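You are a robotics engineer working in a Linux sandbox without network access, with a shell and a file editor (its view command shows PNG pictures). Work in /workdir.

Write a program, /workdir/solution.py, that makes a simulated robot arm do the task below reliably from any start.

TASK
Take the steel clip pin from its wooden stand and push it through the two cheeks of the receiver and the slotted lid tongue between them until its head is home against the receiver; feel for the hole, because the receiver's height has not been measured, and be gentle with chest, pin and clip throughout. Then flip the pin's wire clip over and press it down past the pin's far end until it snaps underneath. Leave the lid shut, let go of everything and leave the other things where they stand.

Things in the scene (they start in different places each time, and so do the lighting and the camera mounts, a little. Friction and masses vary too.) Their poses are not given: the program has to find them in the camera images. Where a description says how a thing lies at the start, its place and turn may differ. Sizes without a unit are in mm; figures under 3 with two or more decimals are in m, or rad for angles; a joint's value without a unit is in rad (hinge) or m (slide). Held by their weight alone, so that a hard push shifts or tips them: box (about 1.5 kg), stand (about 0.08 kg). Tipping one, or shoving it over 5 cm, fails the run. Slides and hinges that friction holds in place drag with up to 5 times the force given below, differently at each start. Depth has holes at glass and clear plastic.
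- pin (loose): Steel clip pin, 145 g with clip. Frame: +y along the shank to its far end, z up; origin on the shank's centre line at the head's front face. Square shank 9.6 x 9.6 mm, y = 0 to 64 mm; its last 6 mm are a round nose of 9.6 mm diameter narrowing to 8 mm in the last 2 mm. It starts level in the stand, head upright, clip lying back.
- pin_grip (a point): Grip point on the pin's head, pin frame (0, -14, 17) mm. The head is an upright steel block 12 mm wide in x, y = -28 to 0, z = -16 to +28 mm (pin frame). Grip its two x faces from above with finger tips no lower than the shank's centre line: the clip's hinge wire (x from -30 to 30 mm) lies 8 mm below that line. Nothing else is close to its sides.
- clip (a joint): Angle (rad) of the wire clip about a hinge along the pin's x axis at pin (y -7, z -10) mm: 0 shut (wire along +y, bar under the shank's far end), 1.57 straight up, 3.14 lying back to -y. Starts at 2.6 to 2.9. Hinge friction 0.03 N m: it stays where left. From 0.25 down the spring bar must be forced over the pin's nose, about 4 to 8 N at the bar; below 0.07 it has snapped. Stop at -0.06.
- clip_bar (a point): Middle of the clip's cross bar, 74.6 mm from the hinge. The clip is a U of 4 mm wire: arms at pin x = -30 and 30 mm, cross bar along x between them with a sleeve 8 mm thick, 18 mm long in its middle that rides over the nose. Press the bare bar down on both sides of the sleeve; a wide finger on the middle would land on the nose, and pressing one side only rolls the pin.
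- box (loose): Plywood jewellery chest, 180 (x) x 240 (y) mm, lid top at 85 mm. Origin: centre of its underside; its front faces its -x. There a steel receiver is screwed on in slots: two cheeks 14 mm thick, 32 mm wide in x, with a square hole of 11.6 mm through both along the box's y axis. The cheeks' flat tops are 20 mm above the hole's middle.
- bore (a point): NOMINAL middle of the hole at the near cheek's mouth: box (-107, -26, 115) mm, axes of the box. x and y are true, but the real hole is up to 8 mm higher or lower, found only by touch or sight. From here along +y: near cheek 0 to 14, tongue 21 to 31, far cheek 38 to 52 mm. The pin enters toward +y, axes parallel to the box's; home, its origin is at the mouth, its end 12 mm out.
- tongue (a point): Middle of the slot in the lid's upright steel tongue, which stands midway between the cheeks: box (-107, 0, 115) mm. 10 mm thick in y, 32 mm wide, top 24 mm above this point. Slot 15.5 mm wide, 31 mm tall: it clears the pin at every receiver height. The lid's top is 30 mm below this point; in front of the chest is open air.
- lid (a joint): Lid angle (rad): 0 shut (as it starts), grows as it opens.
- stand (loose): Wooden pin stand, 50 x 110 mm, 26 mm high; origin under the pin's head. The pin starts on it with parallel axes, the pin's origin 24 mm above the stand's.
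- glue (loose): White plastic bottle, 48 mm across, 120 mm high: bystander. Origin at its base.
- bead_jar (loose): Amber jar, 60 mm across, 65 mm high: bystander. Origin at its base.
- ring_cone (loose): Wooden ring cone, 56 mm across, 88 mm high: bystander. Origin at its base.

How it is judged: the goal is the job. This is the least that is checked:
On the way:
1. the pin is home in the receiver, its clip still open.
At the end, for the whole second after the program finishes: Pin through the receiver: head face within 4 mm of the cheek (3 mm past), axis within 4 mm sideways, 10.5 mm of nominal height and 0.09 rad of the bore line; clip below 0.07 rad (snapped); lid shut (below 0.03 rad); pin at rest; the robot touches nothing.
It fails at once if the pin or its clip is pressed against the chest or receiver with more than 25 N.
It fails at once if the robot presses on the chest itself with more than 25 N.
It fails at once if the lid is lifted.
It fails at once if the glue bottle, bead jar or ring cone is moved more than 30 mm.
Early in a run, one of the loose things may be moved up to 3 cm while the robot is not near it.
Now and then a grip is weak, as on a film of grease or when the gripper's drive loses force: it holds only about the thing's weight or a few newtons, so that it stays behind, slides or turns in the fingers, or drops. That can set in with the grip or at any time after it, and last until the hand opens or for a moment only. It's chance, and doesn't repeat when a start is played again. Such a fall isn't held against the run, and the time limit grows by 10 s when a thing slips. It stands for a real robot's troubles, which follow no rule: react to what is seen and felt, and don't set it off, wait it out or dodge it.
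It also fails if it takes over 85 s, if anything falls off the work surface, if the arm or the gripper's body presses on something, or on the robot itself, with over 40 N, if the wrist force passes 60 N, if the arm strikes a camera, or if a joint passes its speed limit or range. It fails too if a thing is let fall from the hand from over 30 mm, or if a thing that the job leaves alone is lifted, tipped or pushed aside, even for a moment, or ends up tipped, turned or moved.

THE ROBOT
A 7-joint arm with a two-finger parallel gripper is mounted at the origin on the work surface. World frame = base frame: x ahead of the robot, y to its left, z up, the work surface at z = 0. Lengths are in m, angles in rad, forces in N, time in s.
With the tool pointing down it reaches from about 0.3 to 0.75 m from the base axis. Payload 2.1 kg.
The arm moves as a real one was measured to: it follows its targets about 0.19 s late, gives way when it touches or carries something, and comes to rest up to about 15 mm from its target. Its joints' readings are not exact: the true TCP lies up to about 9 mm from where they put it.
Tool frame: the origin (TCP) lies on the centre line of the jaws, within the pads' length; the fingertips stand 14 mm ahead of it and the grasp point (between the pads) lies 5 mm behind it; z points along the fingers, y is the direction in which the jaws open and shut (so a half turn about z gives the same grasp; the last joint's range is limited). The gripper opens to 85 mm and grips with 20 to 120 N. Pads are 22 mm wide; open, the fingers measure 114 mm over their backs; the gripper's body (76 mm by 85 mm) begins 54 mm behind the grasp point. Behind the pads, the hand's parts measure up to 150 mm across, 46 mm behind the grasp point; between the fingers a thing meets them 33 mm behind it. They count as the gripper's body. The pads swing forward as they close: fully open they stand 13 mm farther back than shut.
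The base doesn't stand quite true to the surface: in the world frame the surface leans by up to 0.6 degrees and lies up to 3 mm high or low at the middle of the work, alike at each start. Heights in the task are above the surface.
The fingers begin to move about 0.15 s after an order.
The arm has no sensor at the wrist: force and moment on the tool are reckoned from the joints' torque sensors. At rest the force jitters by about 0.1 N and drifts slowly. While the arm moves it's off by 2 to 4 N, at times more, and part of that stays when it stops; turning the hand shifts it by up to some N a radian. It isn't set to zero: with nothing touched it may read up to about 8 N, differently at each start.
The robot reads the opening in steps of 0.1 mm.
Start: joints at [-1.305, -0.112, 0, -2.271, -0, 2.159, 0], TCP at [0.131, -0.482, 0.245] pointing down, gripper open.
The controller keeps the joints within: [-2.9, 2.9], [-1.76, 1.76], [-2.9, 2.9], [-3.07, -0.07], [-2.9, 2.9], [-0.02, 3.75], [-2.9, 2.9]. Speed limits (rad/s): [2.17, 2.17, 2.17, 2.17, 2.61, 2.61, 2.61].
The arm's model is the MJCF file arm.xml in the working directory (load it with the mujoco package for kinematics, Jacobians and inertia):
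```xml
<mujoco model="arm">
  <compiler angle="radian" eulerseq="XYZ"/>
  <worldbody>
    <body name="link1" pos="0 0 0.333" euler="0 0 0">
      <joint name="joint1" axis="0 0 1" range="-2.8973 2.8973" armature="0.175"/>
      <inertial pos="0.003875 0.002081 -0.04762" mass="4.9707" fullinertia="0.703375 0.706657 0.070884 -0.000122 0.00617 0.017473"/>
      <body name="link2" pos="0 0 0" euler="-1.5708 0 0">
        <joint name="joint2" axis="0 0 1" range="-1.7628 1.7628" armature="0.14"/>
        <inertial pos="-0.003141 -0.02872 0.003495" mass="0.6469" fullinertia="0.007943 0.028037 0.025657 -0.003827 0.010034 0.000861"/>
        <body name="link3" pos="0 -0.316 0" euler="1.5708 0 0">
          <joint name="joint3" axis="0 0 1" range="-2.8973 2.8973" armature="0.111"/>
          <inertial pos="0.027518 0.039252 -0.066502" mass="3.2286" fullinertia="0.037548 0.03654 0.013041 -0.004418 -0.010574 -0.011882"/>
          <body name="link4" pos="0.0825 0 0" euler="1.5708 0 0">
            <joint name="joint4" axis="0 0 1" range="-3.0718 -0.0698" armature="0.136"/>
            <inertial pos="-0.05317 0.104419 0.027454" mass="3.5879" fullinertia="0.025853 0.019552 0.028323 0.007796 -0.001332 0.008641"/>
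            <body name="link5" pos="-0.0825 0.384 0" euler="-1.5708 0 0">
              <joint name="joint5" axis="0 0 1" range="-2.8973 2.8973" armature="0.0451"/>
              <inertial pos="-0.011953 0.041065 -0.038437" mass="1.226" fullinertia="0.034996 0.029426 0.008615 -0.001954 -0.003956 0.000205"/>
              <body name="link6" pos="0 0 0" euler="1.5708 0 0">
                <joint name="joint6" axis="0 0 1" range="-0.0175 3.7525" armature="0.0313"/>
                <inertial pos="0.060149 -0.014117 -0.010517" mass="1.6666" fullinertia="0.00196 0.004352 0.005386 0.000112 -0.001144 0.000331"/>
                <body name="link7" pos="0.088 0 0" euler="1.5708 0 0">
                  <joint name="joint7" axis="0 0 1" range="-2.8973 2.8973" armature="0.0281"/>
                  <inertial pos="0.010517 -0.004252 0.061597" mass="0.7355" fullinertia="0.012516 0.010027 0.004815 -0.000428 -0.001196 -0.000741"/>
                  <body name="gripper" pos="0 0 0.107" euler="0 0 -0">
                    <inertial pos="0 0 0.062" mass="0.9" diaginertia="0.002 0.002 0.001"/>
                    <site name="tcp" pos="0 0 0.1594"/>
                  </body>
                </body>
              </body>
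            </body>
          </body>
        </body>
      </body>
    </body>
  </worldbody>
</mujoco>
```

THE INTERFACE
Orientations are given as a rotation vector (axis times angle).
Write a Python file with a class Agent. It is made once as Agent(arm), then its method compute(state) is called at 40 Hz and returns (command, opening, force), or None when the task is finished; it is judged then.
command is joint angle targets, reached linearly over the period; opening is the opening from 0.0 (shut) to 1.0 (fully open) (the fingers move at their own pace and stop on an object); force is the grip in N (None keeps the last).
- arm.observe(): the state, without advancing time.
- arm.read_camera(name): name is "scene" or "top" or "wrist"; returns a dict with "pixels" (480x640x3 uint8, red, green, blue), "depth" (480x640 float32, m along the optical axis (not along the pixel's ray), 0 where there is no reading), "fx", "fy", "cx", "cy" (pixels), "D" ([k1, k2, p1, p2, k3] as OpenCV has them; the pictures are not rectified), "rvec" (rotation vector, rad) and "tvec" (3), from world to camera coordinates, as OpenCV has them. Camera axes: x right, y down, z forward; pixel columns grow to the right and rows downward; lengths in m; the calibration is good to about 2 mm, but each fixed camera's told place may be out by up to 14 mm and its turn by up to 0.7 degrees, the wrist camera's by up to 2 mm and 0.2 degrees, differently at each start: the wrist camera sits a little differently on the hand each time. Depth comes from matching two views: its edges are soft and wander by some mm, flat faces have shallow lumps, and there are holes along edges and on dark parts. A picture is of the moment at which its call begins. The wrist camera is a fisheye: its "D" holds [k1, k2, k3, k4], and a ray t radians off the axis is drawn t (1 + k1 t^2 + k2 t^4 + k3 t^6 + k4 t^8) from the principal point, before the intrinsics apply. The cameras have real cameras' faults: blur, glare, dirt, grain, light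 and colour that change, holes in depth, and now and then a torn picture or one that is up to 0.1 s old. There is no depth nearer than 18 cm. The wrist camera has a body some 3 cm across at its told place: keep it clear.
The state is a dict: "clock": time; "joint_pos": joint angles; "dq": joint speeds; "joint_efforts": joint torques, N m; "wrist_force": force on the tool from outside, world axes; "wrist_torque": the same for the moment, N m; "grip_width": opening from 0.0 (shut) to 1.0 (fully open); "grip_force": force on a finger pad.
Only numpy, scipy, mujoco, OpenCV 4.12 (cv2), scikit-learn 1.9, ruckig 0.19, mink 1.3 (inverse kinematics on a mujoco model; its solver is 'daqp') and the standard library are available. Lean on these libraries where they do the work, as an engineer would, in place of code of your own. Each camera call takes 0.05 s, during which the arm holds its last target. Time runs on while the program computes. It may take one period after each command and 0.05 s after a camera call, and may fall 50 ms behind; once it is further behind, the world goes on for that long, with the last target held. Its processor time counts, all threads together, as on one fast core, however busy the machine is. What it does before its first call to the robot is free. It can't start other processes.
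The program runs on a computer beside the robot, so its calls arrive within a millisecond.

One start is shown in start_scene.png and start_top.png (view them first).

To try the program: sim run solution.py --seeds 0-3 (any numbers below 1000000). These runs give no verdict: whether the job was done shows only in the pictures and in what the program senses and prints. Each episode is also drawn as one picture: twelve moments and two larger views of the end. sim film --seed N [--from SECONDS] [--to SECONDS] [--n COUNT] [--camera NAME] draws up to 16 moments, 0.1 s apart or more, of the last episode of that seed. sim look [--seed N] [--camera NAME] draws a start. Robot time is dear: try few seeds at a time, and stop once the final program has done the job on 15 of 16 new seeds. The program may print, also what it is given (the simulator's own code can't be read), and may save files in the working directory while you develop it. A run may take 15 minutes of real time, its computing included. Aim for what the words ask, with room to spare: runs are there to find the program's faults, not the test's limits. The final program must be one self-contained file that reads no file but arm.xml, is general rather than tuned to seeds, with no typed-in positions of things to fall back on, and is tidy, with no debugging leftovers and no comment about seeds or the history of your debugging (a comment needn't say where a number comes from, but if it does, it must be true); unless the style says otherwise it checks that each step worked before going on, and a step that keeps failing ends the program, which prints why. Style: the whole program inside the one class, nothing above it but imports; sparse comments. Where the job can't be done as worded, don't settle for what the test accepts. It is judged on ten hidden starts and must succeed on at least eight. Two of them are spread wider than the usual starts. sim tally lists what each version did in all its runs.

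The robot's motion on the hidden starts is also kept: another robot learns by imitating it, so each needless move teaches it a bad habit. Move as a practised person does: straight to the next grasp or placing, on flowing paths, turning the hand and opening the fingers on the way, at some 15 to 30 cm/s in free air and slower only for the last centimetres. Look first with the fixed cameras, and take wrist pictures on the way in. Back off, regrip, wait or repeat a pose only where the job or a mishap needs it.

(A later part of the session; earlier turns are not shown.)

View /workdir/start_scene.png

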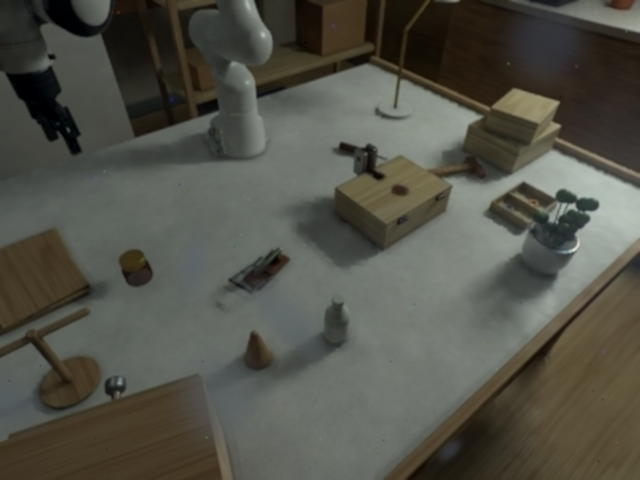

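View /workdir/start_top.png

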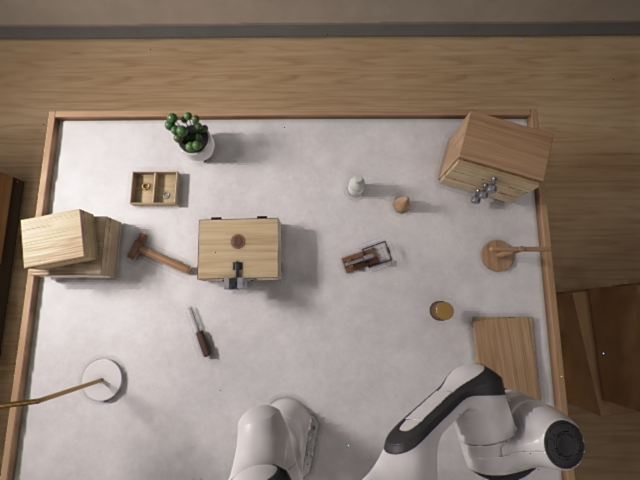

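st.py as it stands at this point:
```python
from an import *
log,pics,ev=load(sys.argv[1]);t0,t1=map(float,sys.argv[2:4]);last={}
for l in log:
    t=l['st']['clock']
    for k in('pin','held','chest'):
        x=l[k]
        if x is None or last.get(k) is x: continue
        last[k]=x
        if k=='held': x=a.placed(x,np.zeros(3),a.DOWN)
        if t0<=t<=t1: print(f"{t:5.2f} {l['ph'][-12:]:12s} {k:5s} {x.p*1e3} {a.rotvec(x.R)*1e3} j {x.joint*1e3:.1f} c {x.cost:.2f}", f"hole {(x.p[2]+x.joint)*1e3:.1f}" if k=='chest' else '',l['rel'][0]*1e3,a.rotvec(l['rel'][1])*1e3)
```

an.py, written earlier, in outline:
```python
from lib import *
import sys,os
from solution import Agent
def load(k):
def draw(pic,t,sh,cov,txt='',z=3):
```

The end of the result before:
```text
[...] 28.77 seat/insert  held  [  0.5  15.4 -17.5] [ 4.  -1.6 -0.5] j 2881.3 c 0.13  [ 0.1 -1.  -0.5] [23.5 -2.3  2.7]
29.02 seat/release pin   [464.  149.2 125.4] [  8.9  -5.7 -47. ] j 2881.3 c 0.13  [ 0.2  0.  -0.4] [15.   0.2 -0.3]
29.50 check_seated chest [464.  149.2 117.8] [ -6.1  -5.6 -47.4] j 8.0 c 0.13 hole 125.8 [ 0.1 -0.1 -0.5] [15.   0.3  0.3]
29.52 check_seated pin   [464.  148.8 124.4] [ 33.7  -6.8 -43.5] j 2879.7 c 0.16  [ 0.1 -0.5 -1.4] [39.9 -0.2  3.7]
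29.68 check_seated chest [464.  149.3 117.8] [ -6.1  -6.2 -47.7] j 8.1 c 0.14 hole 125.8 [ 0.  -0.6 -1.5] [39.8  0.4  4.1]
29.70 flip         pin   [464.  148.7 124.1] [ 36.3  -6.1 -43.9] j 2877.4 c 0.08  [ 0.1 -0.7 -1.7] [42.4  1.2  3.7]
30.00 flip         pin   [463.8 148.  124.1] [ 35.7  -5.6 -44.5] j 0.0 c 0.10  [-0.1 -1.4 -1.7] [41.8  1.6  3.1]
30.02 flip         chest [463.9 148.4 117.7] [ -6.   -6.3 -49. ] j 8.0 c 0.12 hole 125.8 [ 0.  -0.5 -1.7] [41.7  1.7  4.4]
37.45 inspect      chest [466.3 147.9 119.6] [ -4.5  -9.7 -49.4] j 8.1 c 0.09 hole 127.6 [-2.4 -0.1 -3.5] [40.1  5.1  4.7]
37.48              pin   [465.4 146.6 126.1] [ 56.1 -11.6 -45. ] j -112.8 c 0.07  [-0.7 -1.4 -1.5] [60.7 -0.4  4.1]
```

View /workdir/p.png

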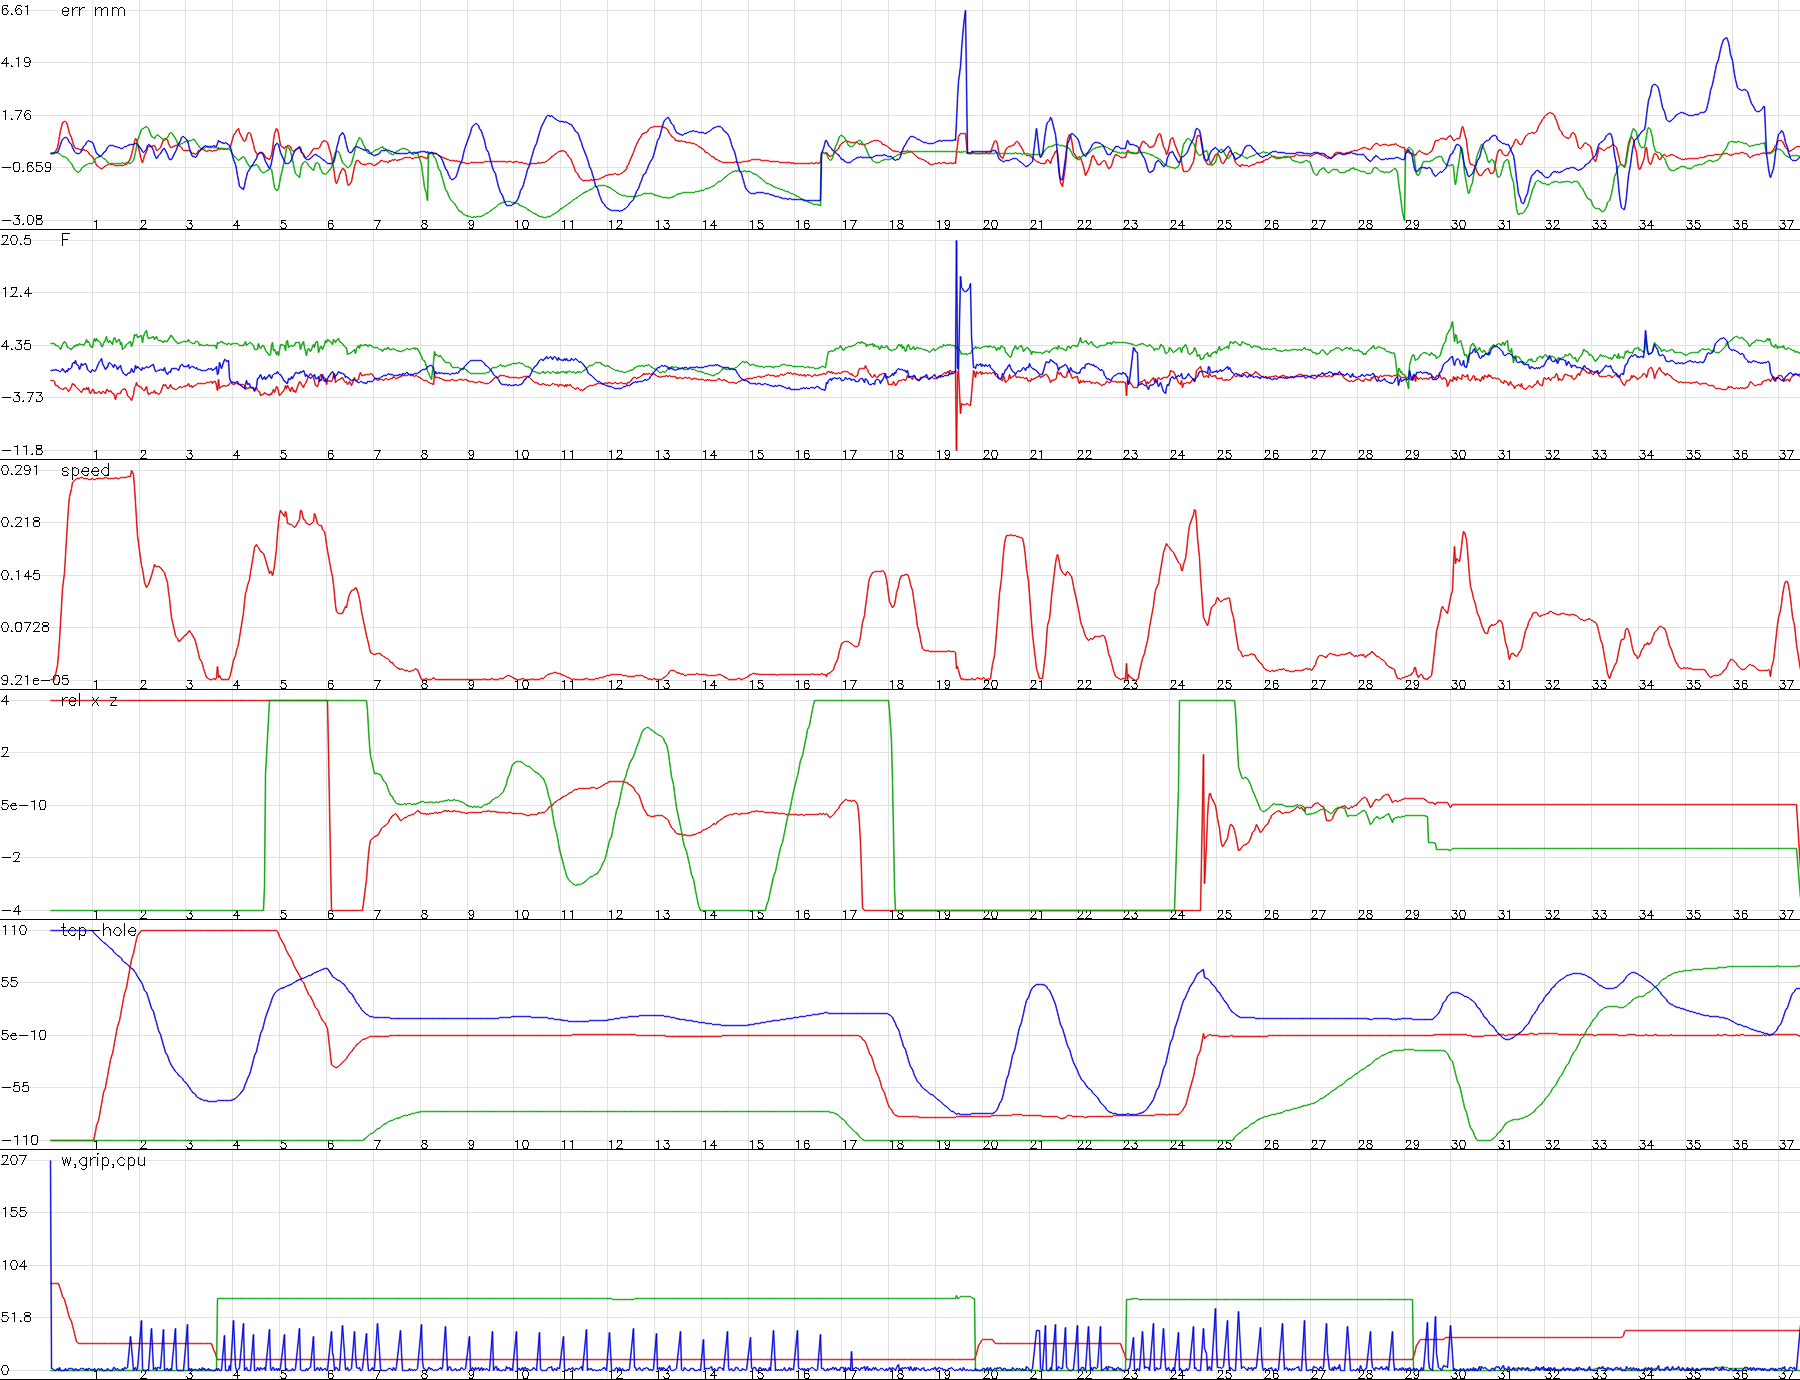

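```bash
cd /workdir; python st.py 3570555691 0 40|cut -c1-170;echo; python st.py 8902381634 10 40|cut -c1-170; python an.py 8902381634 6 30
```

View /workdir/p.png

```text
 0.17 first_look   pin   [ 566.4 -197.7    9.3] [ 18.4  -5.  578.4] j 2750.0 c 0.14  [  -4.4 -268.3  -91. ] [  0.   0. 360.]
 0.17 first_look   chest [512.5  63.4 105.3] [ 18.7  -1.6 218.4] j 0.0 c 0.26 hole 105.3 [  -4.4 -268.3  -91. ] [  0.   0. 360.]
 2.17 approach     pin   [ 569.8 -220.2   24.3] [ -7.5   6.6 498.3] j 2750.0 c 0.05  [  -5.9 -290.7  -75.6] [-24.5  13.5 279.9]
 2.20 approach     pin   [ 566.1 -218.5   24.2] [ -6.7   6.4 435.5] j 2831.8 c 0.34  [  -9.1 -288.2  -75.8] [-23.8  12.7 217.1]
 2.40 approach     pin   [ 566.6 -219.2   24.7] [ -7.    8.4 442.4] j 2847.1 c 0.20  [  -8.7 -289.   -75.2] [-23.9  14.8 223.9]
 2.62 approach     pin   [ 566.3 -219.3   24.8] [ -6.2   7.9 451.1] j 2856.8 c 0.11  [  -9.1 -289.1  -75.1] [-23.2  14.3 232.6]
 2.88 seat/grasp   pin   [ 566.8 -218.4   24.9] [ -5.5   7.9 458.6] j 2847.6 c 0.13  [  -8.3 -288.2  -75.1] [-22.5  14.2 240.1]
 3.12 seat/grasp   pin   [ 567.2 -217.5   24.7] [ -5.4   7.2 462. ] j 2842.6 c 0.13  [  -7.8 -287.5  -75.3] [-22.4  13.6 243.5]
 3.38 seat/grasp   pin   [ 567.4 -217.3   24.5] [ -5.1   7.5 464.4] j 2839.4 c 0.11  [  -7.5 -287.4  -75.5] [-22.1  13.8 245.9]
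 4.15 seat/grasp   pin   [ 567.4 -217.3   24.5] [ -5.1   7.5 464.4] j 2839.4 c 0.11  [  -7.5 -287.4  -75.5] [-22.1  13.8 245.9]
 4.22 seat/carry   pin   [ 566.2 -217.4   24.3] [ -5.4   6.4 458.7] j 2836.8 c 0.19  [  -8.7 -287.2  -75.7] [-22.6  12.8 240.3]
 4.22 seat/carry   held  [ -1.2  15.4 -17.7] [-0.5 -0.6 -5.3] j 2836.8 c 0.19  [  -8.7 -287.2  -75.7] [-22.6  12.8 240.3]
 4.45 seat/carry   held  [ -1.3  14.7 -19.9] [-38.   -0.5  -6.2] j 2833.5 c 0.12  [  -8.  -288.3  -76. ] [-61.4   6.5 239.6]
 5.90 seat/carry   chest [539.6  27.6 115.5] [ -8.8   1.7 218.4] j 0.0 c 0.29 hole 115.5 [ -19.9 -112.5   37.7] [23.8 -2.2 13. ]
 5.92 seat/carry   chest [540.8  29.6 115.2] [-10.1   4.2 237.6] j -3.1 c 0.25 hole 112.1 [ -23.6 -109.7   40.6] [ 26.2  -5.1 -10.7]
 6.15 seat/carry   chest [541.7  29.  115.4] [ -7.4   4.3 241.6] j -3.3 c 0.05 hole 112.0 [-20.3 -92.3  33.5] [ 23.4  -7.6 -22.1]
 6.40 seat/carry   chest [542.1  29.3 115.2] [ -7.6   3.9 242.6] j -3.5 c 0.07 hole 111.8 [ -8.4 -91.9  15.7] [  8.3  -3.2 -11.6]
 6.65 seat/carry   chest [542.5  29.5 115.5] [ -8.1   2.5 242.5] j -3.4 c 0.06 hole 112.1 [ -1.4 -83.9   1.3] [ 3.3  2.4 -1.4]
 7.10 seat/insert  chest [542.8  29.7 115.5] [ -8.2   1.5 242. ] j -3.4 c 0.07 hole 112.2 [  0.1 -70.6  -0.7] [2.  1.7 0.2]
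 7.58 seat/insert  chest [543.   29.7 115.6] [ -8.    1.1 241.9] j -3.4 c 0.04 hole 112.2 [  0.  -64.3  -0.2] [ 0.3  0.2 -0. ]
 9.57 /insert/feel held  [ -1.5  12.9 -20.2] [-57.4  -0.9  -6.1] j 2830.5 c 0.12  [ -0.1 -64.1   1.8] [-20.7  -3.8  -1.2]
11.05 seat/insert  chest [543.1  29.8 115.6] [ -8.    0.6 242. ] j -3.4 c 0.07 hole 112.2 [ -0.8 -60.4  -3.5] [-3.7  1.6  1.8]
11.50 seat/insert  chest [543.3  29.9 115.7] [ -7.8   0.3 241.8] j -3.4 c 0.06 hole 112.3 [ -0.6 -50.6  -3.8] [-4.1  0.8  1.3]
11.97 seat/insert  chest [543.7  30.  116. ] [ -7.8  -0.1 241.4] j -3.4 c 0.07 hole 112.6 [ -0.5 -34.4  -3.3] [-4.5  0.   1.6]
12.45 seat/insert  chest [544.   30.1 116.3] [ -7.9  -0.4 241. ] j -3.4 c 0.03 hole 112.9 [ -0.4 -18.1  -2.8] [-4.7 -0.9  1.4]
12.93 seat/insert  chest [544.4  30.1 116.5] [ -8.1  -0.5 241. ] j -3.4 c 0.11 hole 113.2 [-0.5 -3.3 -2.4] [-4.6 -1.   0.9]
13.38 seat/release pin   [544.1  29.7 111. ] [-12.6  -1.9 239.6] j 2830.5 c 0.12  [-0.5 -0.4 -2.3] [-4.2 -0.7 -1. ]
13.38 seat/release chest [544.5  30.3 116.6] [ -8.5  -0.7 240.7] j -3.4 c 0.14 hole 113.2 [-0.5 -0.4 -2.3] [-4.2 -0.7 -1. ]
13.85 check_seated chest [544.5  30.5 116.6] [ -8.9  -0.8 239.6] j -3.3 c 0.10 hole 113.3 [-0.6 -0.7 -2.3] [-3.8 -0.6  0. ]
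13.88 check_seated pin   [544.   29.2 110.4] [ 12.6   9.7 234.2] j 2829.7 c 0.12  [-0.8 -1.1 -2.9] [22.5  8.  -5.4]
14.00 check_seated chest [544.5  30.5 116.7] [ -9.1  -1.  239.4] j -3.3 c 0.14 hole 113.4 [-0.8 -1.1 -3. ] [22.8  8.1 -5.1]
14.03 check_seated pin   [544.   29.2 110.2] [ 12.6  12.1 234.1] j 2830.8 c 0.15  [-0.8 -1.2 -3.2] [23.1 10.4 -5.2]
14.32 flip         pin   [543.7  28.3 110.1] [ 18.9  12.5 235.2] j 2827.1 c 0.17  [-1.3 -1.9 -3.2] [29.4 10.1 -4.1]
14.35 flip         chest [544.2  29.6 116.7] [ -9.2  -0.9 237.9] j -3.3 c 0.14 hole 113.4 [-0.7 -1.1 -3.2] [29.5 10.  -2.7]
14.62 flip         pin   [542.1  27.7 110.3] [ 19.7   8.9 238. ] j 0.0 c 0.16  [-2.5 -1.3 -3.1] [29.8  6.3  0.1]
14.65 flip         chest [542.2  29.5 115.9] [ -9.2   0.  237.4] j -3.3 c 0.23 hole 112.6 [-0.5 -1.7 -2.4] [29.6  5.4  0.6]
21.68 inspect      chest [546.5  30.8 118.2] [ -7.9  -0.9 234.9] j -3.4 c 0.12 hole 114.9 [-5.  -1.9 -4.6] [28.5  6.5  3.1]
21.70 clear_above  pin   [546.4  27.4 110. ] [  4.4  -8.7 239. ] j -120.8 c 0.13  [-0.8 -3.1 -4.9] [11.4 -9.2  4.1]
22.38 seat/grasp   pin   [545.7  29.3 112.3] [ 26.3  -5.9 241.2] j -93.8 c 0.17  [-1.1 -1.2 -2.6] [33.3 -9.   6.3]
22.62 seat/grasp   pin   [544.7  29.  112.6] [ 22.5  -3.9 240.8] j -89.0 c 0.10  [-2.1 -1.3 -2.3] [29.8 -6.6  5.9]
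22.88 seat/grasp   pin   [544.7  29.4 112.6] [ 18.3  -1.9 240.9] j -85.2 c 0.09  [-2.1 -0.9 -2.3] [25.9 -4.1  6. ]
23.12 seat/grasp   pin   [544.6  29.9 112.6] [ 15.3  -1.6 241. ] j -80.9 c 0.07  [-2.  -0.4 -2.2] [23.  -3.4  6.1]
23.77 seat/grasp   pin   [544.6  29.9 112.6] [ 15.3  -1.6 241. ] j -80.9 c 0.07  [-2.  -0.4 -2.2] [23.  -3.4  6.1]
23.85 seat/insert  pin   [544.   30.2 112.7] [ 15.1  -3.3 236.4] j -78.8 c 0.12  [-2.6  0.1 -2.1] [22.5 -5.1  1.5]
23.85 seat/insert  held  [ -1.1  15.7 -17.6] [-1.  -0.1 -4.4] j -78.8 c 0.12  [-2.6  0.1 -2.1] [22.5 -5.1  1.5]
24.30 seat/insert  chest [544.7  30.7 117. ] [ -9.4  -0.2 237.2] j -3.4 c 0.11 hole 113.6 [ 0.1 -0.1 -0. ] [ 2.8 -1.2 -2.8]
24.38 seat/release pin   [544.8  30.7 113.6] [ -7.6  -0.9 234.3] j -78.8 c 0.12  [ 0.2 -0.1 -0. ] [ 1.7 -1.  -2.9]
24.85 check_seated chest [544.6  31.  117. ] [ -9.9  -0.3 236.8] j -3.4 c 0.14 hole 113.6 [ 0.2 -0.3  0. ] [ 2.2 -0.8 -2.5]
24.88 check_seated pin   [544.1  30.6 112.9] [ -3.6   1.9 234.9] j -63.8 c 0.09  [-0.5 -0.3 -0.7] [ 6.5  1.5 -1.8]
25.00 check_seated chest [544.6  31.  117. ] [-10.1  -0.5 236.6] j -3.4 c 0.14 hole 113.6 [-0.6 -0.3 -0.7] [ 6.7  1.6 -1.7]
25.02 check_seated pin   [544.2  30.6 112.7] [ -5.1   1.2 234.4] j -56.5 c 0.09  [-0.5 -0.3 -0.9] [ 5.1  1.1 -2.1]

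10.20 seat/insert  chest [497.9 144.  117.1] [  -6.1   -3.8 -228.4] j 4.6 c 0.12 hole 121.7 [ -0.1 -13.6  -0.1] [ 2.3 -0.7  2.7]
10.68 seat/insert  chest [498.1 142.9 117.6] [  -5.    -3.7 -227. ] j 4.7 c 0.10 hole 122.2 [-0.4  0.2 -0.5] [-1.1 -1.  -2. ]
10.82 seat/release pin   [497.8 143.3 121.7] [  -6.8   -3.  -229.7] j 2676.3 c 0.16  [-0.4  0.3 -0.5] [-1.9  0.5 -2.7]
11.30 check_seated chest [498.1 142.8 117.6] [  -4.9   -3.5 -226.2] j 4.7 c 0.13 hole 122.3 [-0.4  0.4 -0.5] [-1.9  0.3 -3.5]
11.32 check_seated pin   [497.3 142.7 121.5] [  26.4   -6.5 -229.5] j 2673.0 c 0.05  [-0.8 -0.4 -0.8] [31.4  0.5 -3.4]
11.45 check_seated chest [498.2 142.8 117.7] [  -4.8   -3.5 -225.8] j 4.7 c 0.12 hole 122.4 [-0.9 -0.4 -0.9] [31.3  0.6 -3.8]
11.47 check_seated pin   [497.3 142.5 121.2] [  28.6   -6.3 -229.5] j 2670.0 c 0.05  [-0.8 -0.6 -1.1] [33.4  1.  -3.8]
11.75 flip         pin   [497.2 141.9 121.4] [  24.9   -5.9 -230.1] j 2628.5 c 0.02  [-0.8 -1.1 -0.9] [29.7  1.  -4.4]
11.78 flip         chest [498.1 142.1 117.7] [  -4.7   -3.9 -227.2] j 4.7 c 0.07 hole 122.4 [-0.8 -0.4 -0.9] [29.6  1.4 -2.9]
12.07 flip         pin   [495.1 141.8 120.6] [  25.9   -5.5 -229. ] j 0.0 c 0.14  [-2.8 -1.  -1.8] [30.5  1.9 -1.8]
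12.10 flip         chest [496.1 141.9 116.6] [  -3.6   -3.6 -223.4] j 4.7 c 0.27 hole 121.3 [-1.  -0.3 -0.8] [29.5  1.3 -5.6]
18.98 inspect      chest [500.1 141.5 118.7] [  -3.5   -7.  -228.7] j 4.7 c 0.04 hole 123.4 [-5.  -0.9 -2.7] [29.   4.8 -0.4]
19.00 clear_above  pin   [496.7 140.3 122.2] [  81.5   -4.1 -258. ] j 1895.9 c 0.35  [-3.1 -1.9 -1.2] [ 83.7  12.6 -29.8]
19.93 seat/grasp   pin   [498.8 141.2 124.3] [ 107.2    2.4 -236.2] j 1909.0 c 0.18  [-1.2 -0.6  0.9] [108.6  22.   -8.1]
21.80 seat/grasp   pin   [498.8 141.2 124.3] [ 107.2    2.4 -236.2] j 1909.0 c 0.18  [-1.2 -0.6  0.9] [108.6  22.   -8.1]
21.88 seat/insert  held  [  0.5  15.  -17.3] [ 0.2 -1.  -0.3] j 1909.0 c 0.18  [-1.2 -0.6  0.9] [108.6  22.   -8.1]
22.15 seat/release pin   [498.6 140.8 125.1] [  51.6    0.2 -232.1] j 1909.0 c 0.18  [-1.3 -1.   1.7] [53.7 13.4 -3.7]
22.62 check_seated chest [497.7 144.5 117.2] [  -3.9   -4.7 -233.1] j 4.7 c 0.07 hole 121.9 [ 1.8 -3.4  3.2] [54.4 11.2  0.8]
22.65 check_seated pin   [498.2 143.7 124.1] [  69.4   -7.4 -231.1] j 1902.2 c 0.33  [ 0.7 -0.7  2.2] [72.9  5.8  1.7]
22.80 check_seated chest [497.8 144.5 117.2] [  -4.3   -4.8 -234. ] j 4.7 c 0.07 hole 121.9 [ 0.7 -0.8  2.2] [73.3  6.   2.6]
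22.82 clear_above  pin   [498.3 143.7 122.9] [  51.1   -9.  -227.3] j 0.0 c 0.42  [ 0.8 -0.7  1. ] [55.4  2.3  6.4]
23.30 flip         chest [497.8 143.3 117.5] [  -4.9   -5.  -236.5] j 4.7 c 0.06 hole 122.2 [0.5 0.5 0.7] [56.   2.6  9. ]
29.52 inspect      chest [500.  143.2 118.7] [  -4.5   -7.1 -238.4] j 4.7 c 0.04 hole 123.4 [-1.7  0.1 -0.5] [55.4  4.7 10.8]
29.55              pin   [500.6 142.2 123. ] [  50.6  -15.2 -228.1] j -76.3 c 0.03  [ 0.8 -0.8 -0.4] [55.6 -1.5 10.1]
```

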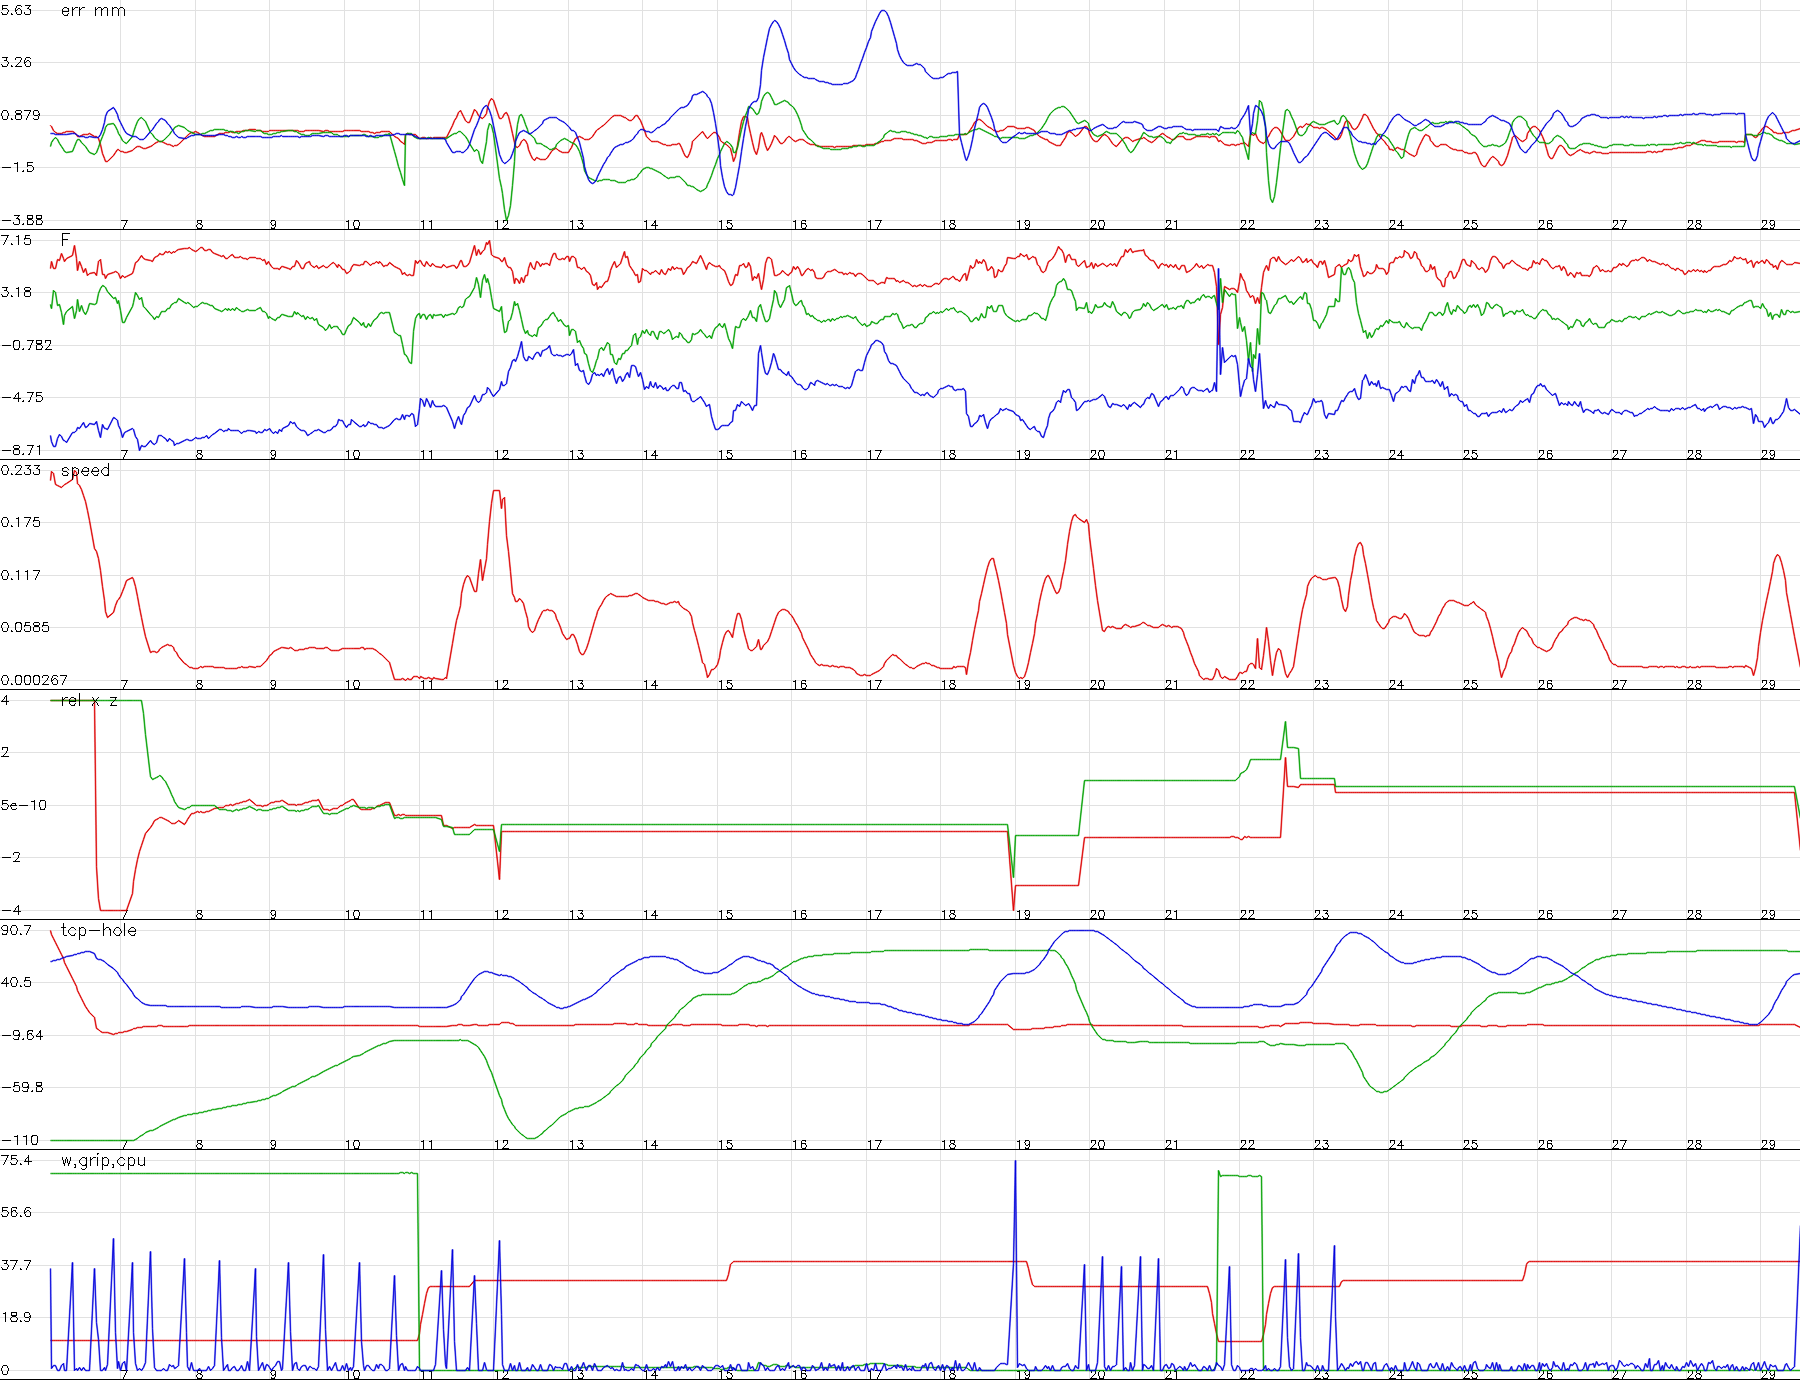

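```bash
cd /workdir; cat > bench.py <<'E'
from an import *
import time,cProfile,pstats
r=np.random.default_rng(0)
def frames():
    for f in sorted(glob.glob('d/r_*')):
        log,pics,ev=load(f[4:-4]);a.mount=None;a.prepare(*pics[0]);T=np.array([l['st']['clock'] for l in log])
        for n,(name,pic,st) in enumerate(pics):
            if name=='wrist' and n: yield f[4:-4],n,a.prepare(name,pic,st),st['clock'],log,min(np.searchsorted(T,st['clock']+.14),len(log)-1)
if __name__=='__main__':
  ims=[]
  for f,n,pic,t,log,i in frames():
    l=log[i]
    if l['held'] is None: continue
    h=[x['held'] for x in log if x['held']][0];p,R=pic['hand'];c=a.covers(pic,l['chest'],a.chest_shape);o=''
    for d in ((0,0,0),(0,.002,0),(0,0,-.05),(.002,0,0),(0,.005,-.1)):
        pr=a.loosened(h,[.0007,2e-4,3e-4,1e-3,3e-3,2e-3,.01]);Q=cv2.Rodrigues(np.array([0,d[2],0.]))[0];pr.p=Q@pr.p+[d[0],0,d[1]];pr.R=Q@pr.R
        x=a.fit(pic,a.placed(pr,p,R),a.pin_shape,c)
        if x is None: o+=' none';continue
        y=a.placed(x,-(p@R)@a.DOWN.T,a.DOWN@R.T)
        o+=f" {x.cost:.2f}"+(f" {y.p*1e3} {a.rotvec(y.R)*1e3} |" if not any(d) else '')
    print(f[:4],n,f'{t:.1f}',o)
E
python bench.py
```

```text
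3570 8 4.2  0.24 [ -1.3  15.4 -18. ] [-1.5 -1.  -5.4] | 0.15 0.16 0.16 0.33
3570 9 4.4  0.20 [ -1.3  15.4 -18. ] [-1.5 -1.  -5.7] | 0.14 0.23 0.14 0.37
3570 10 4.6  0.14 [ -1.3  15.2 -17.9] [-0.3 -0.7 -3.9] | 0.17 0.17 0.13 0.32
3570 11 4.8  0.08 [ -1.3  15.2 -17.9] [-0.4 -0.8 -4.2] | 0.06 0.13 0.08 0.34
3570 12 5.1  0.10 [ -1.3  15.3 -17.9] [-0.7 -1.  -3.8] | 0.09 0.10 0.06 0.30
3570 13 5.4  0.12 [ -1.4  15.3 -17.7] [-0.9 -1.9 -2.7] | 0.10 0.14 0.13 0.29
3570 14 5.8  0.13 [ -1.5  15.3 -17.7] [-0.2 -2.3 -1.9] | 0.13 0.17 0.13 0.32
3570 15 6.1  0.12 [ -1.4  15.3 -17.7] [-0.4 -2.1 -2.6] | 0.10 0.13 0.10 0.30
3570 16 6.3  0.15 [ -1.4  15.2 -17.8] [-0.  -1.  -3.4] | 0.10 0.13 0.12 0.35
3570 17 6.6  0.12 [ -1.4  15.2 -17.8] [-0.6 -2.1 -3.7] | 0.05 0.10 0.08 0.28
3570 18 7.0  0.12 [ -1.4  15.2 -17.8] [-0.9 -2.3 -3.9] | 0.05 0.12 0.09 0.30
3570 19 7.5  0.14 [ -1.4  15.2 -17.9] [-0.6 -2.  -4.1] | 0.06 0.14 0.12 0.31
3570 20 8.0  0.08 [ -1.3  14.5 -17.6] [-1.6 -1.3 -3.9] | 0.09 0.14 0.09 0.32
3570 21 8.5  0.05 [ -1.3  14.1 -17.8] [-1.5 -0.9 -4.1] | 0.07 0.20 0.08 0.29
3570 22 9.0  0.15 [ -1.4  14.1 -17.7] [-1.8 -1.  -4.1] | 0.08 0.16 0.14 0.28
3570 23 9.5  0.15 [ -1.4  13.5 -17.6] [-3.7 -2.1 -4.4] | 0.12 0.33 0.16 0.31
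3570 24 10.0  0.15 [ -1.4  13.5 -17.6] [-3.7 -2.2 -4.4] | 0.09 0.32 0.14 0.32
3570 25 10.5  0.14 [ -1.4  13.5 -17.6] [-3.6 -2.3 -4.5] | 0.11 0.34 0.15 0.34
3570 26 11.0  0.18 [ -1.4  13.5 -17.6] [-3.4 -2.4 -3.5] | 0.11 0.31 0.19 0.35
3570 27 11.4  0.17 [ -1.4  13.5 -17.6] [-3.  -2.5 -3.5] | 0.17 0.32 0.17 0.30
3570 28 11.9  0.14 [ -1.4  13.5 -17.6] [-3.1 -2.7 -3.5] | 0.18 0.32 0.12 0.29
3570 29 12.4  0.16 [ -1.4  13.6 -17.6] [-3.1 -2.5 -3.3] | 0.16 0.33 0.15 0.32
6711 8 3.8  0.16 [  0.5  16.3 -17.5] [-1.9  0.3 -2.3] | 0.14 0.30 0.20 0.40
6711 9 4.0  0.16 [  0.5  16.3 -17.5] [-2.1 -0.  -1.7] | 0.17 0.20 0.19 0.38
6711 10 4.2  0.15 [  0.5  16.3 -17.5] [-2.   0.4 -1.5] | 0.12 0.20 0.17 0.38
6711 11 4.4  0.11 [  0.5  16.4 -17.5] [-3.2 -0.2 -0.9] | 0.11 0.20 0.11 0.37
6711 12 4.7  0.08 [  0.4  16.3 -17.4] [-2.5 -0.7  0.5] | 0.05 0.14 0.08 0.32
6711 13 5.0  0.05 [  0.5  16.4 -17.4] [-3.4 -1.1 -2.1] | 0.04 0.11 0.07 0.32
6711 14 5.4  0.07 [  0.5  16.3 -17.4] [-2.7 -0.9 -1.6] | 0.07 0.08 0.05 0.38
6711 15 5.7  0.07 [  0.5  16.3 -17.4] [-2.3 -0.5 -1.6] | 0.08 0.08 0.07 0.41
6711 16 6.0  0.07 [  0.5  16.2 -17.5] [-1.7  0.3 -1.2] | 0.08 0.09 0.08 0.41
6711 17 6.3  0.07 [  0.5  16.2 -17.5] [-1.8  0.1 -1.3] | 0.05 0.08 0.08 0.40
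6711 18 6.5  0.08 [  0.5  16.2 -17.5] [-1.8  0.3 -1.3] | 0.07 0.09 0.04 0.40
6711 19 6.8  0.04 [  0.5  16.2 -17.5] [-1.8  0.2 -1.2] | 0.07 0.07 0.08 0.41
6711 20 7.0  0.04 [  0.5  16.2 -17.5] [-1.9 -0.3 -1.3] | 0.09 0.08 0.05 0.38
6711 21 7.5  0.05 [  0.5  16.2 -17.5] [-2.1 -0.5 -1.3] | 0.09 0.08 0.05 0.37
6711 22 8.0  0.07 [  0.5  16.2 -17.4] [-2.4 -0.3 -1.2] | 0.13 0.08 0.09 0.37
6711 23 8.5  0.05 [  0.4  16.1 -17.5] [-2.2 -0.3 -0.6] | 0.07 0.07 0.05 0.41
6711 24 9.0  0.05 [  0.5  16.2 -17.5] [-2.1 -0.3 -0.5] | 0.08 0.07 0.07 0.39
6711 25 9.5  0.05 [  0.4  16.2 -17.5] [-2.1 -0.2 -0.5] | 0.08 0.07 0.07 0.41
6711 26 10.0  0.11 [  0.5  16.2 -17.4] [-2.8 -0.4 -0.7] | 0.08 0.11 0.07 0.39
6711 27 10.5  0.08 [  0.4  16.2 -17.5] [-2.2 -0.5 -0.4] | 0.09 0.09 0.07 0.39
6711 28 11.0  0.08 [  0.5  16.2 -17.5] [-2.1 -0.3 -0.5] | 0.09 0.09 0.09 0.40
6711 29 11.5  0.08 [  0.4  16.2 -17.5] [-2.2 -0.4 -0.1] | 0.11 0.09 0.08 0.40
7802 8 4.0  0.13 [  0.3  17.6 -17.2] [ 0.2 -0.9 -2.8] | 0.09 0.16 0.25 0.32
7802 9 4.2  0.13 [  0.3  17.6 -17.2] [ 0.2 -1.  -2.7] | 0.11 0.14 0.23 0.33
7802 10 4.5  0.12 [  0.3  17.7 -17.2] [-0.7 -0.7 -2.6] | 0.09 0.16 0.24 0.27
7802 11 4.7  0.08 [  0.3  17.7 -17.3] [-1.7 -1.2 -2.6] | 0.08 0.18 0.12 0.33
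7802 12 4.9  0.07 [  0.3  17.7 -17.3] [-1.5 -0.9 -2.6] | 0.07 0.12 0.07 0.31
7802 13 5.2  0.07 [  0.3  17.8 -17. ] [-1.9 -1.3 -0.8] | 0.08 0.11 0.09 0.31
7802 14 5.5  0.07 [  0.4  17.8 -17.1] [-1.2 -0.1 -2.2] | 0.05 0.15 0.08 0.35
7802 15 5.8  0.04 [  0.3  17.8 -17. ] [-1.6 -0.9 -2.8] | 0.04 0.09 0.07 0.33
7802 16 6.1  0.04 [  0.3  17.8 -17. ] [-1.6 -0.9 -2.6] | 0.07 0.12 0.08 0.36
7802 17 6.4  0.01 [  0.3  17.8 -17. ] [-1.1 -0.9 -2.6] | 0.08 0.14 0.07 0.39
7802 18 6.7  0.03 [  0.3  17.7 -17. ] [-1.1 -1.  -2.6] | 0.07 0.15 0.07 0.37
7802 19 7.0  0.04 [  0.4  17.7 -17.1] [-1.4 -1.1 -2.7] | 0.05 0.14 0.09 0.36
7802 20 7.2  0.07 [  0.3  17.7 -17.1] [ 0.1 -1.  -1.8] | 0.07 0.14 0.07 0.36
7802 21 7.5  0.05 [  0.3  17.7 -17.1] [ 0.3 -1.1 -1.2] | 0.07 0.08 0.19 0.31
7802 22 7.7  0.08 [  0.3  17.6 -17.1] [ 0.4 -1.5 -1.1] | 0.04 0.07 0.16 0.27
7802 23 8.2  0.07 [  0.3  17.6 -17.1] [ 0.4 -1.4 -1.3] | 0.05 0.11 0.07 0.32
7802 24 8.7  0.08 [  0.3  17.7 -17. ] [ 0.2 -1.5 -1.8] | 0.08 0.09 0.09 0.38
7802 25 9.1  0.10 [  0.3  17.7 -17.1] [ 0.3 -1.4 -2.2] | 0.05 0.14 0.09 0.39
7802 26 9.6  0.16 [  0.4  17.6 -17.1] [ 0.5 -1.1 -2.8] | 0.09 0.19 0.13 0.43
7802 27 10.1  0.12 [  0.3  17.6 -17.1] [ 0.4 -1.4 -2.5] | 0.09 0.09 0.12 0.41
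7802 28 10.5  0.10 [  0.4  17.6 -17.1] [ 0.4 -0.1 -3. ] | 0.12 0.23 0.14 0.44
7802 29 11.0  0.18 [  0.4  17.6 -17.1] [-0.  -0.9 -2.8] | 0.18 0.29 0.18 0.52
8811 8 4.1  0.05 [  0.1  14.7 -17.3] [-2.1  1.9 -1.8] | 0.10 0.14 0.07 0.38
8811 9 4.3  0.05 [  0.1  14.7 -17.3] [-2.1  1.8 -1.8] | 0.11 0.15 0.07 0.41
8811 10 4.5  0.11 [  0.1  14.7 -17.4] [-1.7  1.8 -1.8] | 0.12 0.13 0.10 0.36
8811 11 4.7  0.08 [  0.1  14.8 -17.4] [-2.2  1.8 -1.7] | 0.10 0.17 0.10 0.42
8811 12 4.9  0.10 [  0.1  14.7 -17.3] [-2.3  2.  -2.6] | 0.08 0.18 0.08 0.38
8811 13 5.2  0.10 [  0.1  14.7 -17.3] [-2.4  1.7 -1.4] | 0.10 0.21 0.10 0.45
8811 14 5.5  0.10 [  0.1  14.8 -17.3] [-2.4  1.3 -2.1] | 0.10 0.24 0.10 0.36
8811 15 6.0  0.04 [  0.   14.7 -17.3] [-3.1  1.1 -1. ] | 0.04 0.11 0.05 0.41
8811 16 6.3  0.04 [  0.   14.7 -17.3] [-3.1  1.  -1.2] | 0.04 0.11 0.07 0.41
8811 17 6.5  0.04 [  0.   14.7 -17.2] [-3.1  1.2 -1.2] | 0.03 0.11 0.07 0.32
8811 18 6.8  0.03 [ -0.   14.7 -17.3] [-3.4  1.  -0. ] | 0.04 0.15 0.07 0.34
8811 19 7.2  0.08 [ -0.   14.6 -17.3] [-3.1  0.9 -0.3] | 0.04 0.14 0.05 0.36
8811 20 7.7  0.03 [ -0.   14.5 -17.3] [-3.1  0.8 -0.6] | 0.03 0.11 0.03 0.33
8811 21 8.2  0.03 [ -0.   14.5 -17.4] [-3.1  0.8 -0.8] | 0.03 0.11 0.06 0.33
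8811 22 8.6  0.06 [ -0.   14.4 -17.4] [-3.1  0.8 -0.7] | 0.08 0.08 0.03 0.32
8811 23 9.1  0.10 [  0.   14.5 -17.4] [-3.2  1.  -1.2] | 0.05 0.10 0.05 0.34
8811 24 9.6  0.09 [  0.1  14.4 -17.4] [-3.3  1.2 -2.1] | 0.11 0.17 0.11 0.44
8811 25 10.0  0.06 [  0.   14.7 -17.3] [-2.2  1.  -1.6] | 0.00 0.17 0.06 0.50
8902 8 4.1  0.16 [  0.5  15.1 -17.3] [-4.6  1.3 -1.1] | 0.21 0.20 0.15 0.36
8902 9 4.3  0.18 [  0.5  15.1 -17.3] [-4.7  1.3 -1.2] | 0.18 0.20 0.16 0.36
8902 10 4.5  0.12 [  0.5  15.2 -17.3] [-4.7  1.4 -1.3] | 0.18 0.17 0.12 0.36
8902 11 4.7  0.12 [  0.6  15.2 -17.3] [-5.   1.5 -2.3] | 0.15 0.19 0.15 0.45
8902 12 5.0  0.10 [  0.6  15.2 -17.3] [-4.6  1.5 -2.5] | 0.15 0.13 0.14 0.38
8902 13 5.4  0.07 [  0.5  15.2 -17.2] [-4.4  0.3 -0.6] | 0.10 0.09 0.07 0.38
8902 14 5.7  0.08 [  0.6  15.2 -17.2] [-4.3  0.9 -0.9] | 0.15 0.11 0.10 0.33
8902 15 6.0  0.04 [  0.6  15.2 -17.2] [-4.2  1.4 -1. ] | 0.12 0.09 0.07 0.34
8902 16 6.3  0.07 [  0.5  15.1 -17.2] [-4.3  1.3 -0.3] | 0.15 0.11 0.08 0.35
8902 17 6.6  0.10 [  0.6  15.1 -17.2] [-4.3  0.8 -1.1] | 0.14 0.12 0.11 0.34
8902 18 6.8  0.05 [  0.6  15.1 -17.2] [-4.3  0.5 -1. ] | 0.16 0.10 0.05 0.35
8902 19 7.1  0.07 [  0.6  15.1 -17.2] [-4.3  0.5 -1. ] | 0.14 0.11 0.07 0.33
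8902 20 7.3  0.05 [  0.6  15.1 -17.2] [-4.4  0.5 -0.9] | 0.14 0.08 0.05 0.32
8902 21 7.8  0.08 [  0.6  15.  -17.2] [-4.1  0.2 -1.4] | 0.11 0.08 0.07 0.31
8902 22 8.3  0.05 [  0.6  15.  -17.3] [-4.   0.5 -1.2] | 0.08 0.06 0.04 0.28
8902 23 8.8  0.08 [  0.6  15.1 -17.1] [-4.6  0.6 -1. ] | 0.07 0.06 0.07 0.26
8902 24 9.2  0.06 [  0.6  15.  -17.3] [-4.1  0.4 -1.1] | 0.08 0.08 0.07 0.30
8902 25 9.7  0.08 [  0.6  15.  -17.3] [-4.2  0.5 -1.3] | 0.06 0.06 0.06 0.32
8902 26 10.2  0.05 [  0.6  15.  -17.3] [-4.   1.1 -1.2] | 0.05 0.16 0.05 0.36
8902 27 10.6  0.08 [  0.6  15.  -17.3] [-3.9  1.3 -1.1] | 0.05 0.13 0.08 0.47
9251 8 3.6  0.07 [  0.6  14.1 -17.3] [-0.9  1.9  2.3] | 0.13 0.08 0.07 0.29
9251 9 3.8  0.05 [  0.6  14.1 -17.3] [-0.4  2.   2.4] | 0.09 0.04 0.05 0.29
9251 10 4.0  0.05 [  0.6  14.2 -17.3] [-0.1  1.5  2. ] | 0.09 0.07 0.03 0.20
9251 11 4.2  0.04 [  0.6  14.2 -17.3] [0.3 1.5 1.5] | 0.11 0.07 0.05 0.21
9251 12 4.4  0.04 [  0.7  14.3 -17.3] [0.2 1.6 0.9] | 0.09 0.08 0.04 0.23
9251 13 4.8  0.05 [  0.6  14.2 -17.2] [0.  1.  2.1] | 0.13 0.09 0.04 0.24
9251 14 5.0  0.05 [  0.5  14.3 -17.2] [0.2 0.9 0.2] | 0.08 0.05 0.05 0.31
9251 15 5.4  0.07 [  0.5  14.3 -17.2] [-0.   0.8  0.1] | 0.10 0.10 0.05 0.41
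9251 16 5.7  0.06 [  0.6  14.2 -17.2] [-0.2  0.6  0.4] | 0.08 0.07 0.06 0.38
9251 17 6.0  0.07 [  0.5  14.3 -17.1] [-0.4  0.7  0.5] | 0.08 0.09 0.08 0.35
9251 18 6.3  0.10 [  0.6  14.3 -17. ] [-0.6  0.9  1.1] | 0.12 0.10 0.10 0.39
9251 19 6.5  0.10 [  0.6  14.3 -17. ] [-0.6  1.   0.5] | 0.12 0.09 0.09 0.38
9251 20 6.8  0.09 [  0.6  14.4 -16.9] [-0.5  0.1 -0.2] | 0.11 0.08 0.08 0.29
9251 21 7.0  0.07 [  0.6  14.4 -17. ] [-0.5 -0.2 -0.6] | 0.13 0.08 0.08 0.38
9251 22 7.3  0.05 [  0.6  14.3 -17. ] [-0.5 -0.2 -0.6] | 0.12 0.08 0.07 0.35
9251 23 7.8  0.04 [  0.6  14.3 -17. ] [-0.1 -0.4 -0.9] | 0.12 0.07 0.04 0.35
9251 24 8.2  0.13 [  0.6  14.3 -17.1] [ 0.  -0.4 -0.6] | 0.15 0.15 0.11 0.40
9251 25 8.7  0.08 [  0.6  14.3 -17. ] [-0.1 -0.4 -0.5] | 0.11 0.09 0.08 0.37
9251 26 9.2  0.06 [  0.6  14.3 -17. ] [-0.  -0.5 -0.6] | 0.12 0.10 0.04 0.36
9251 27 9.7  0.08 [  0.6  14.3 -17. ] [ 0.1 -0.7  0.2] | 0.11 0.08 0.05 0.38
9251 28 10.1  0.11 [  0.6  14.3 -17. ] [-0.5  0.5  1.1] | 0.06 0.12 0.09 0.43
9251 29 10.6  0.11 [  0.6  14.3 -16.9] [-0.7  0.2  0.8] | 0.18 0.05 0.11 0.56
```

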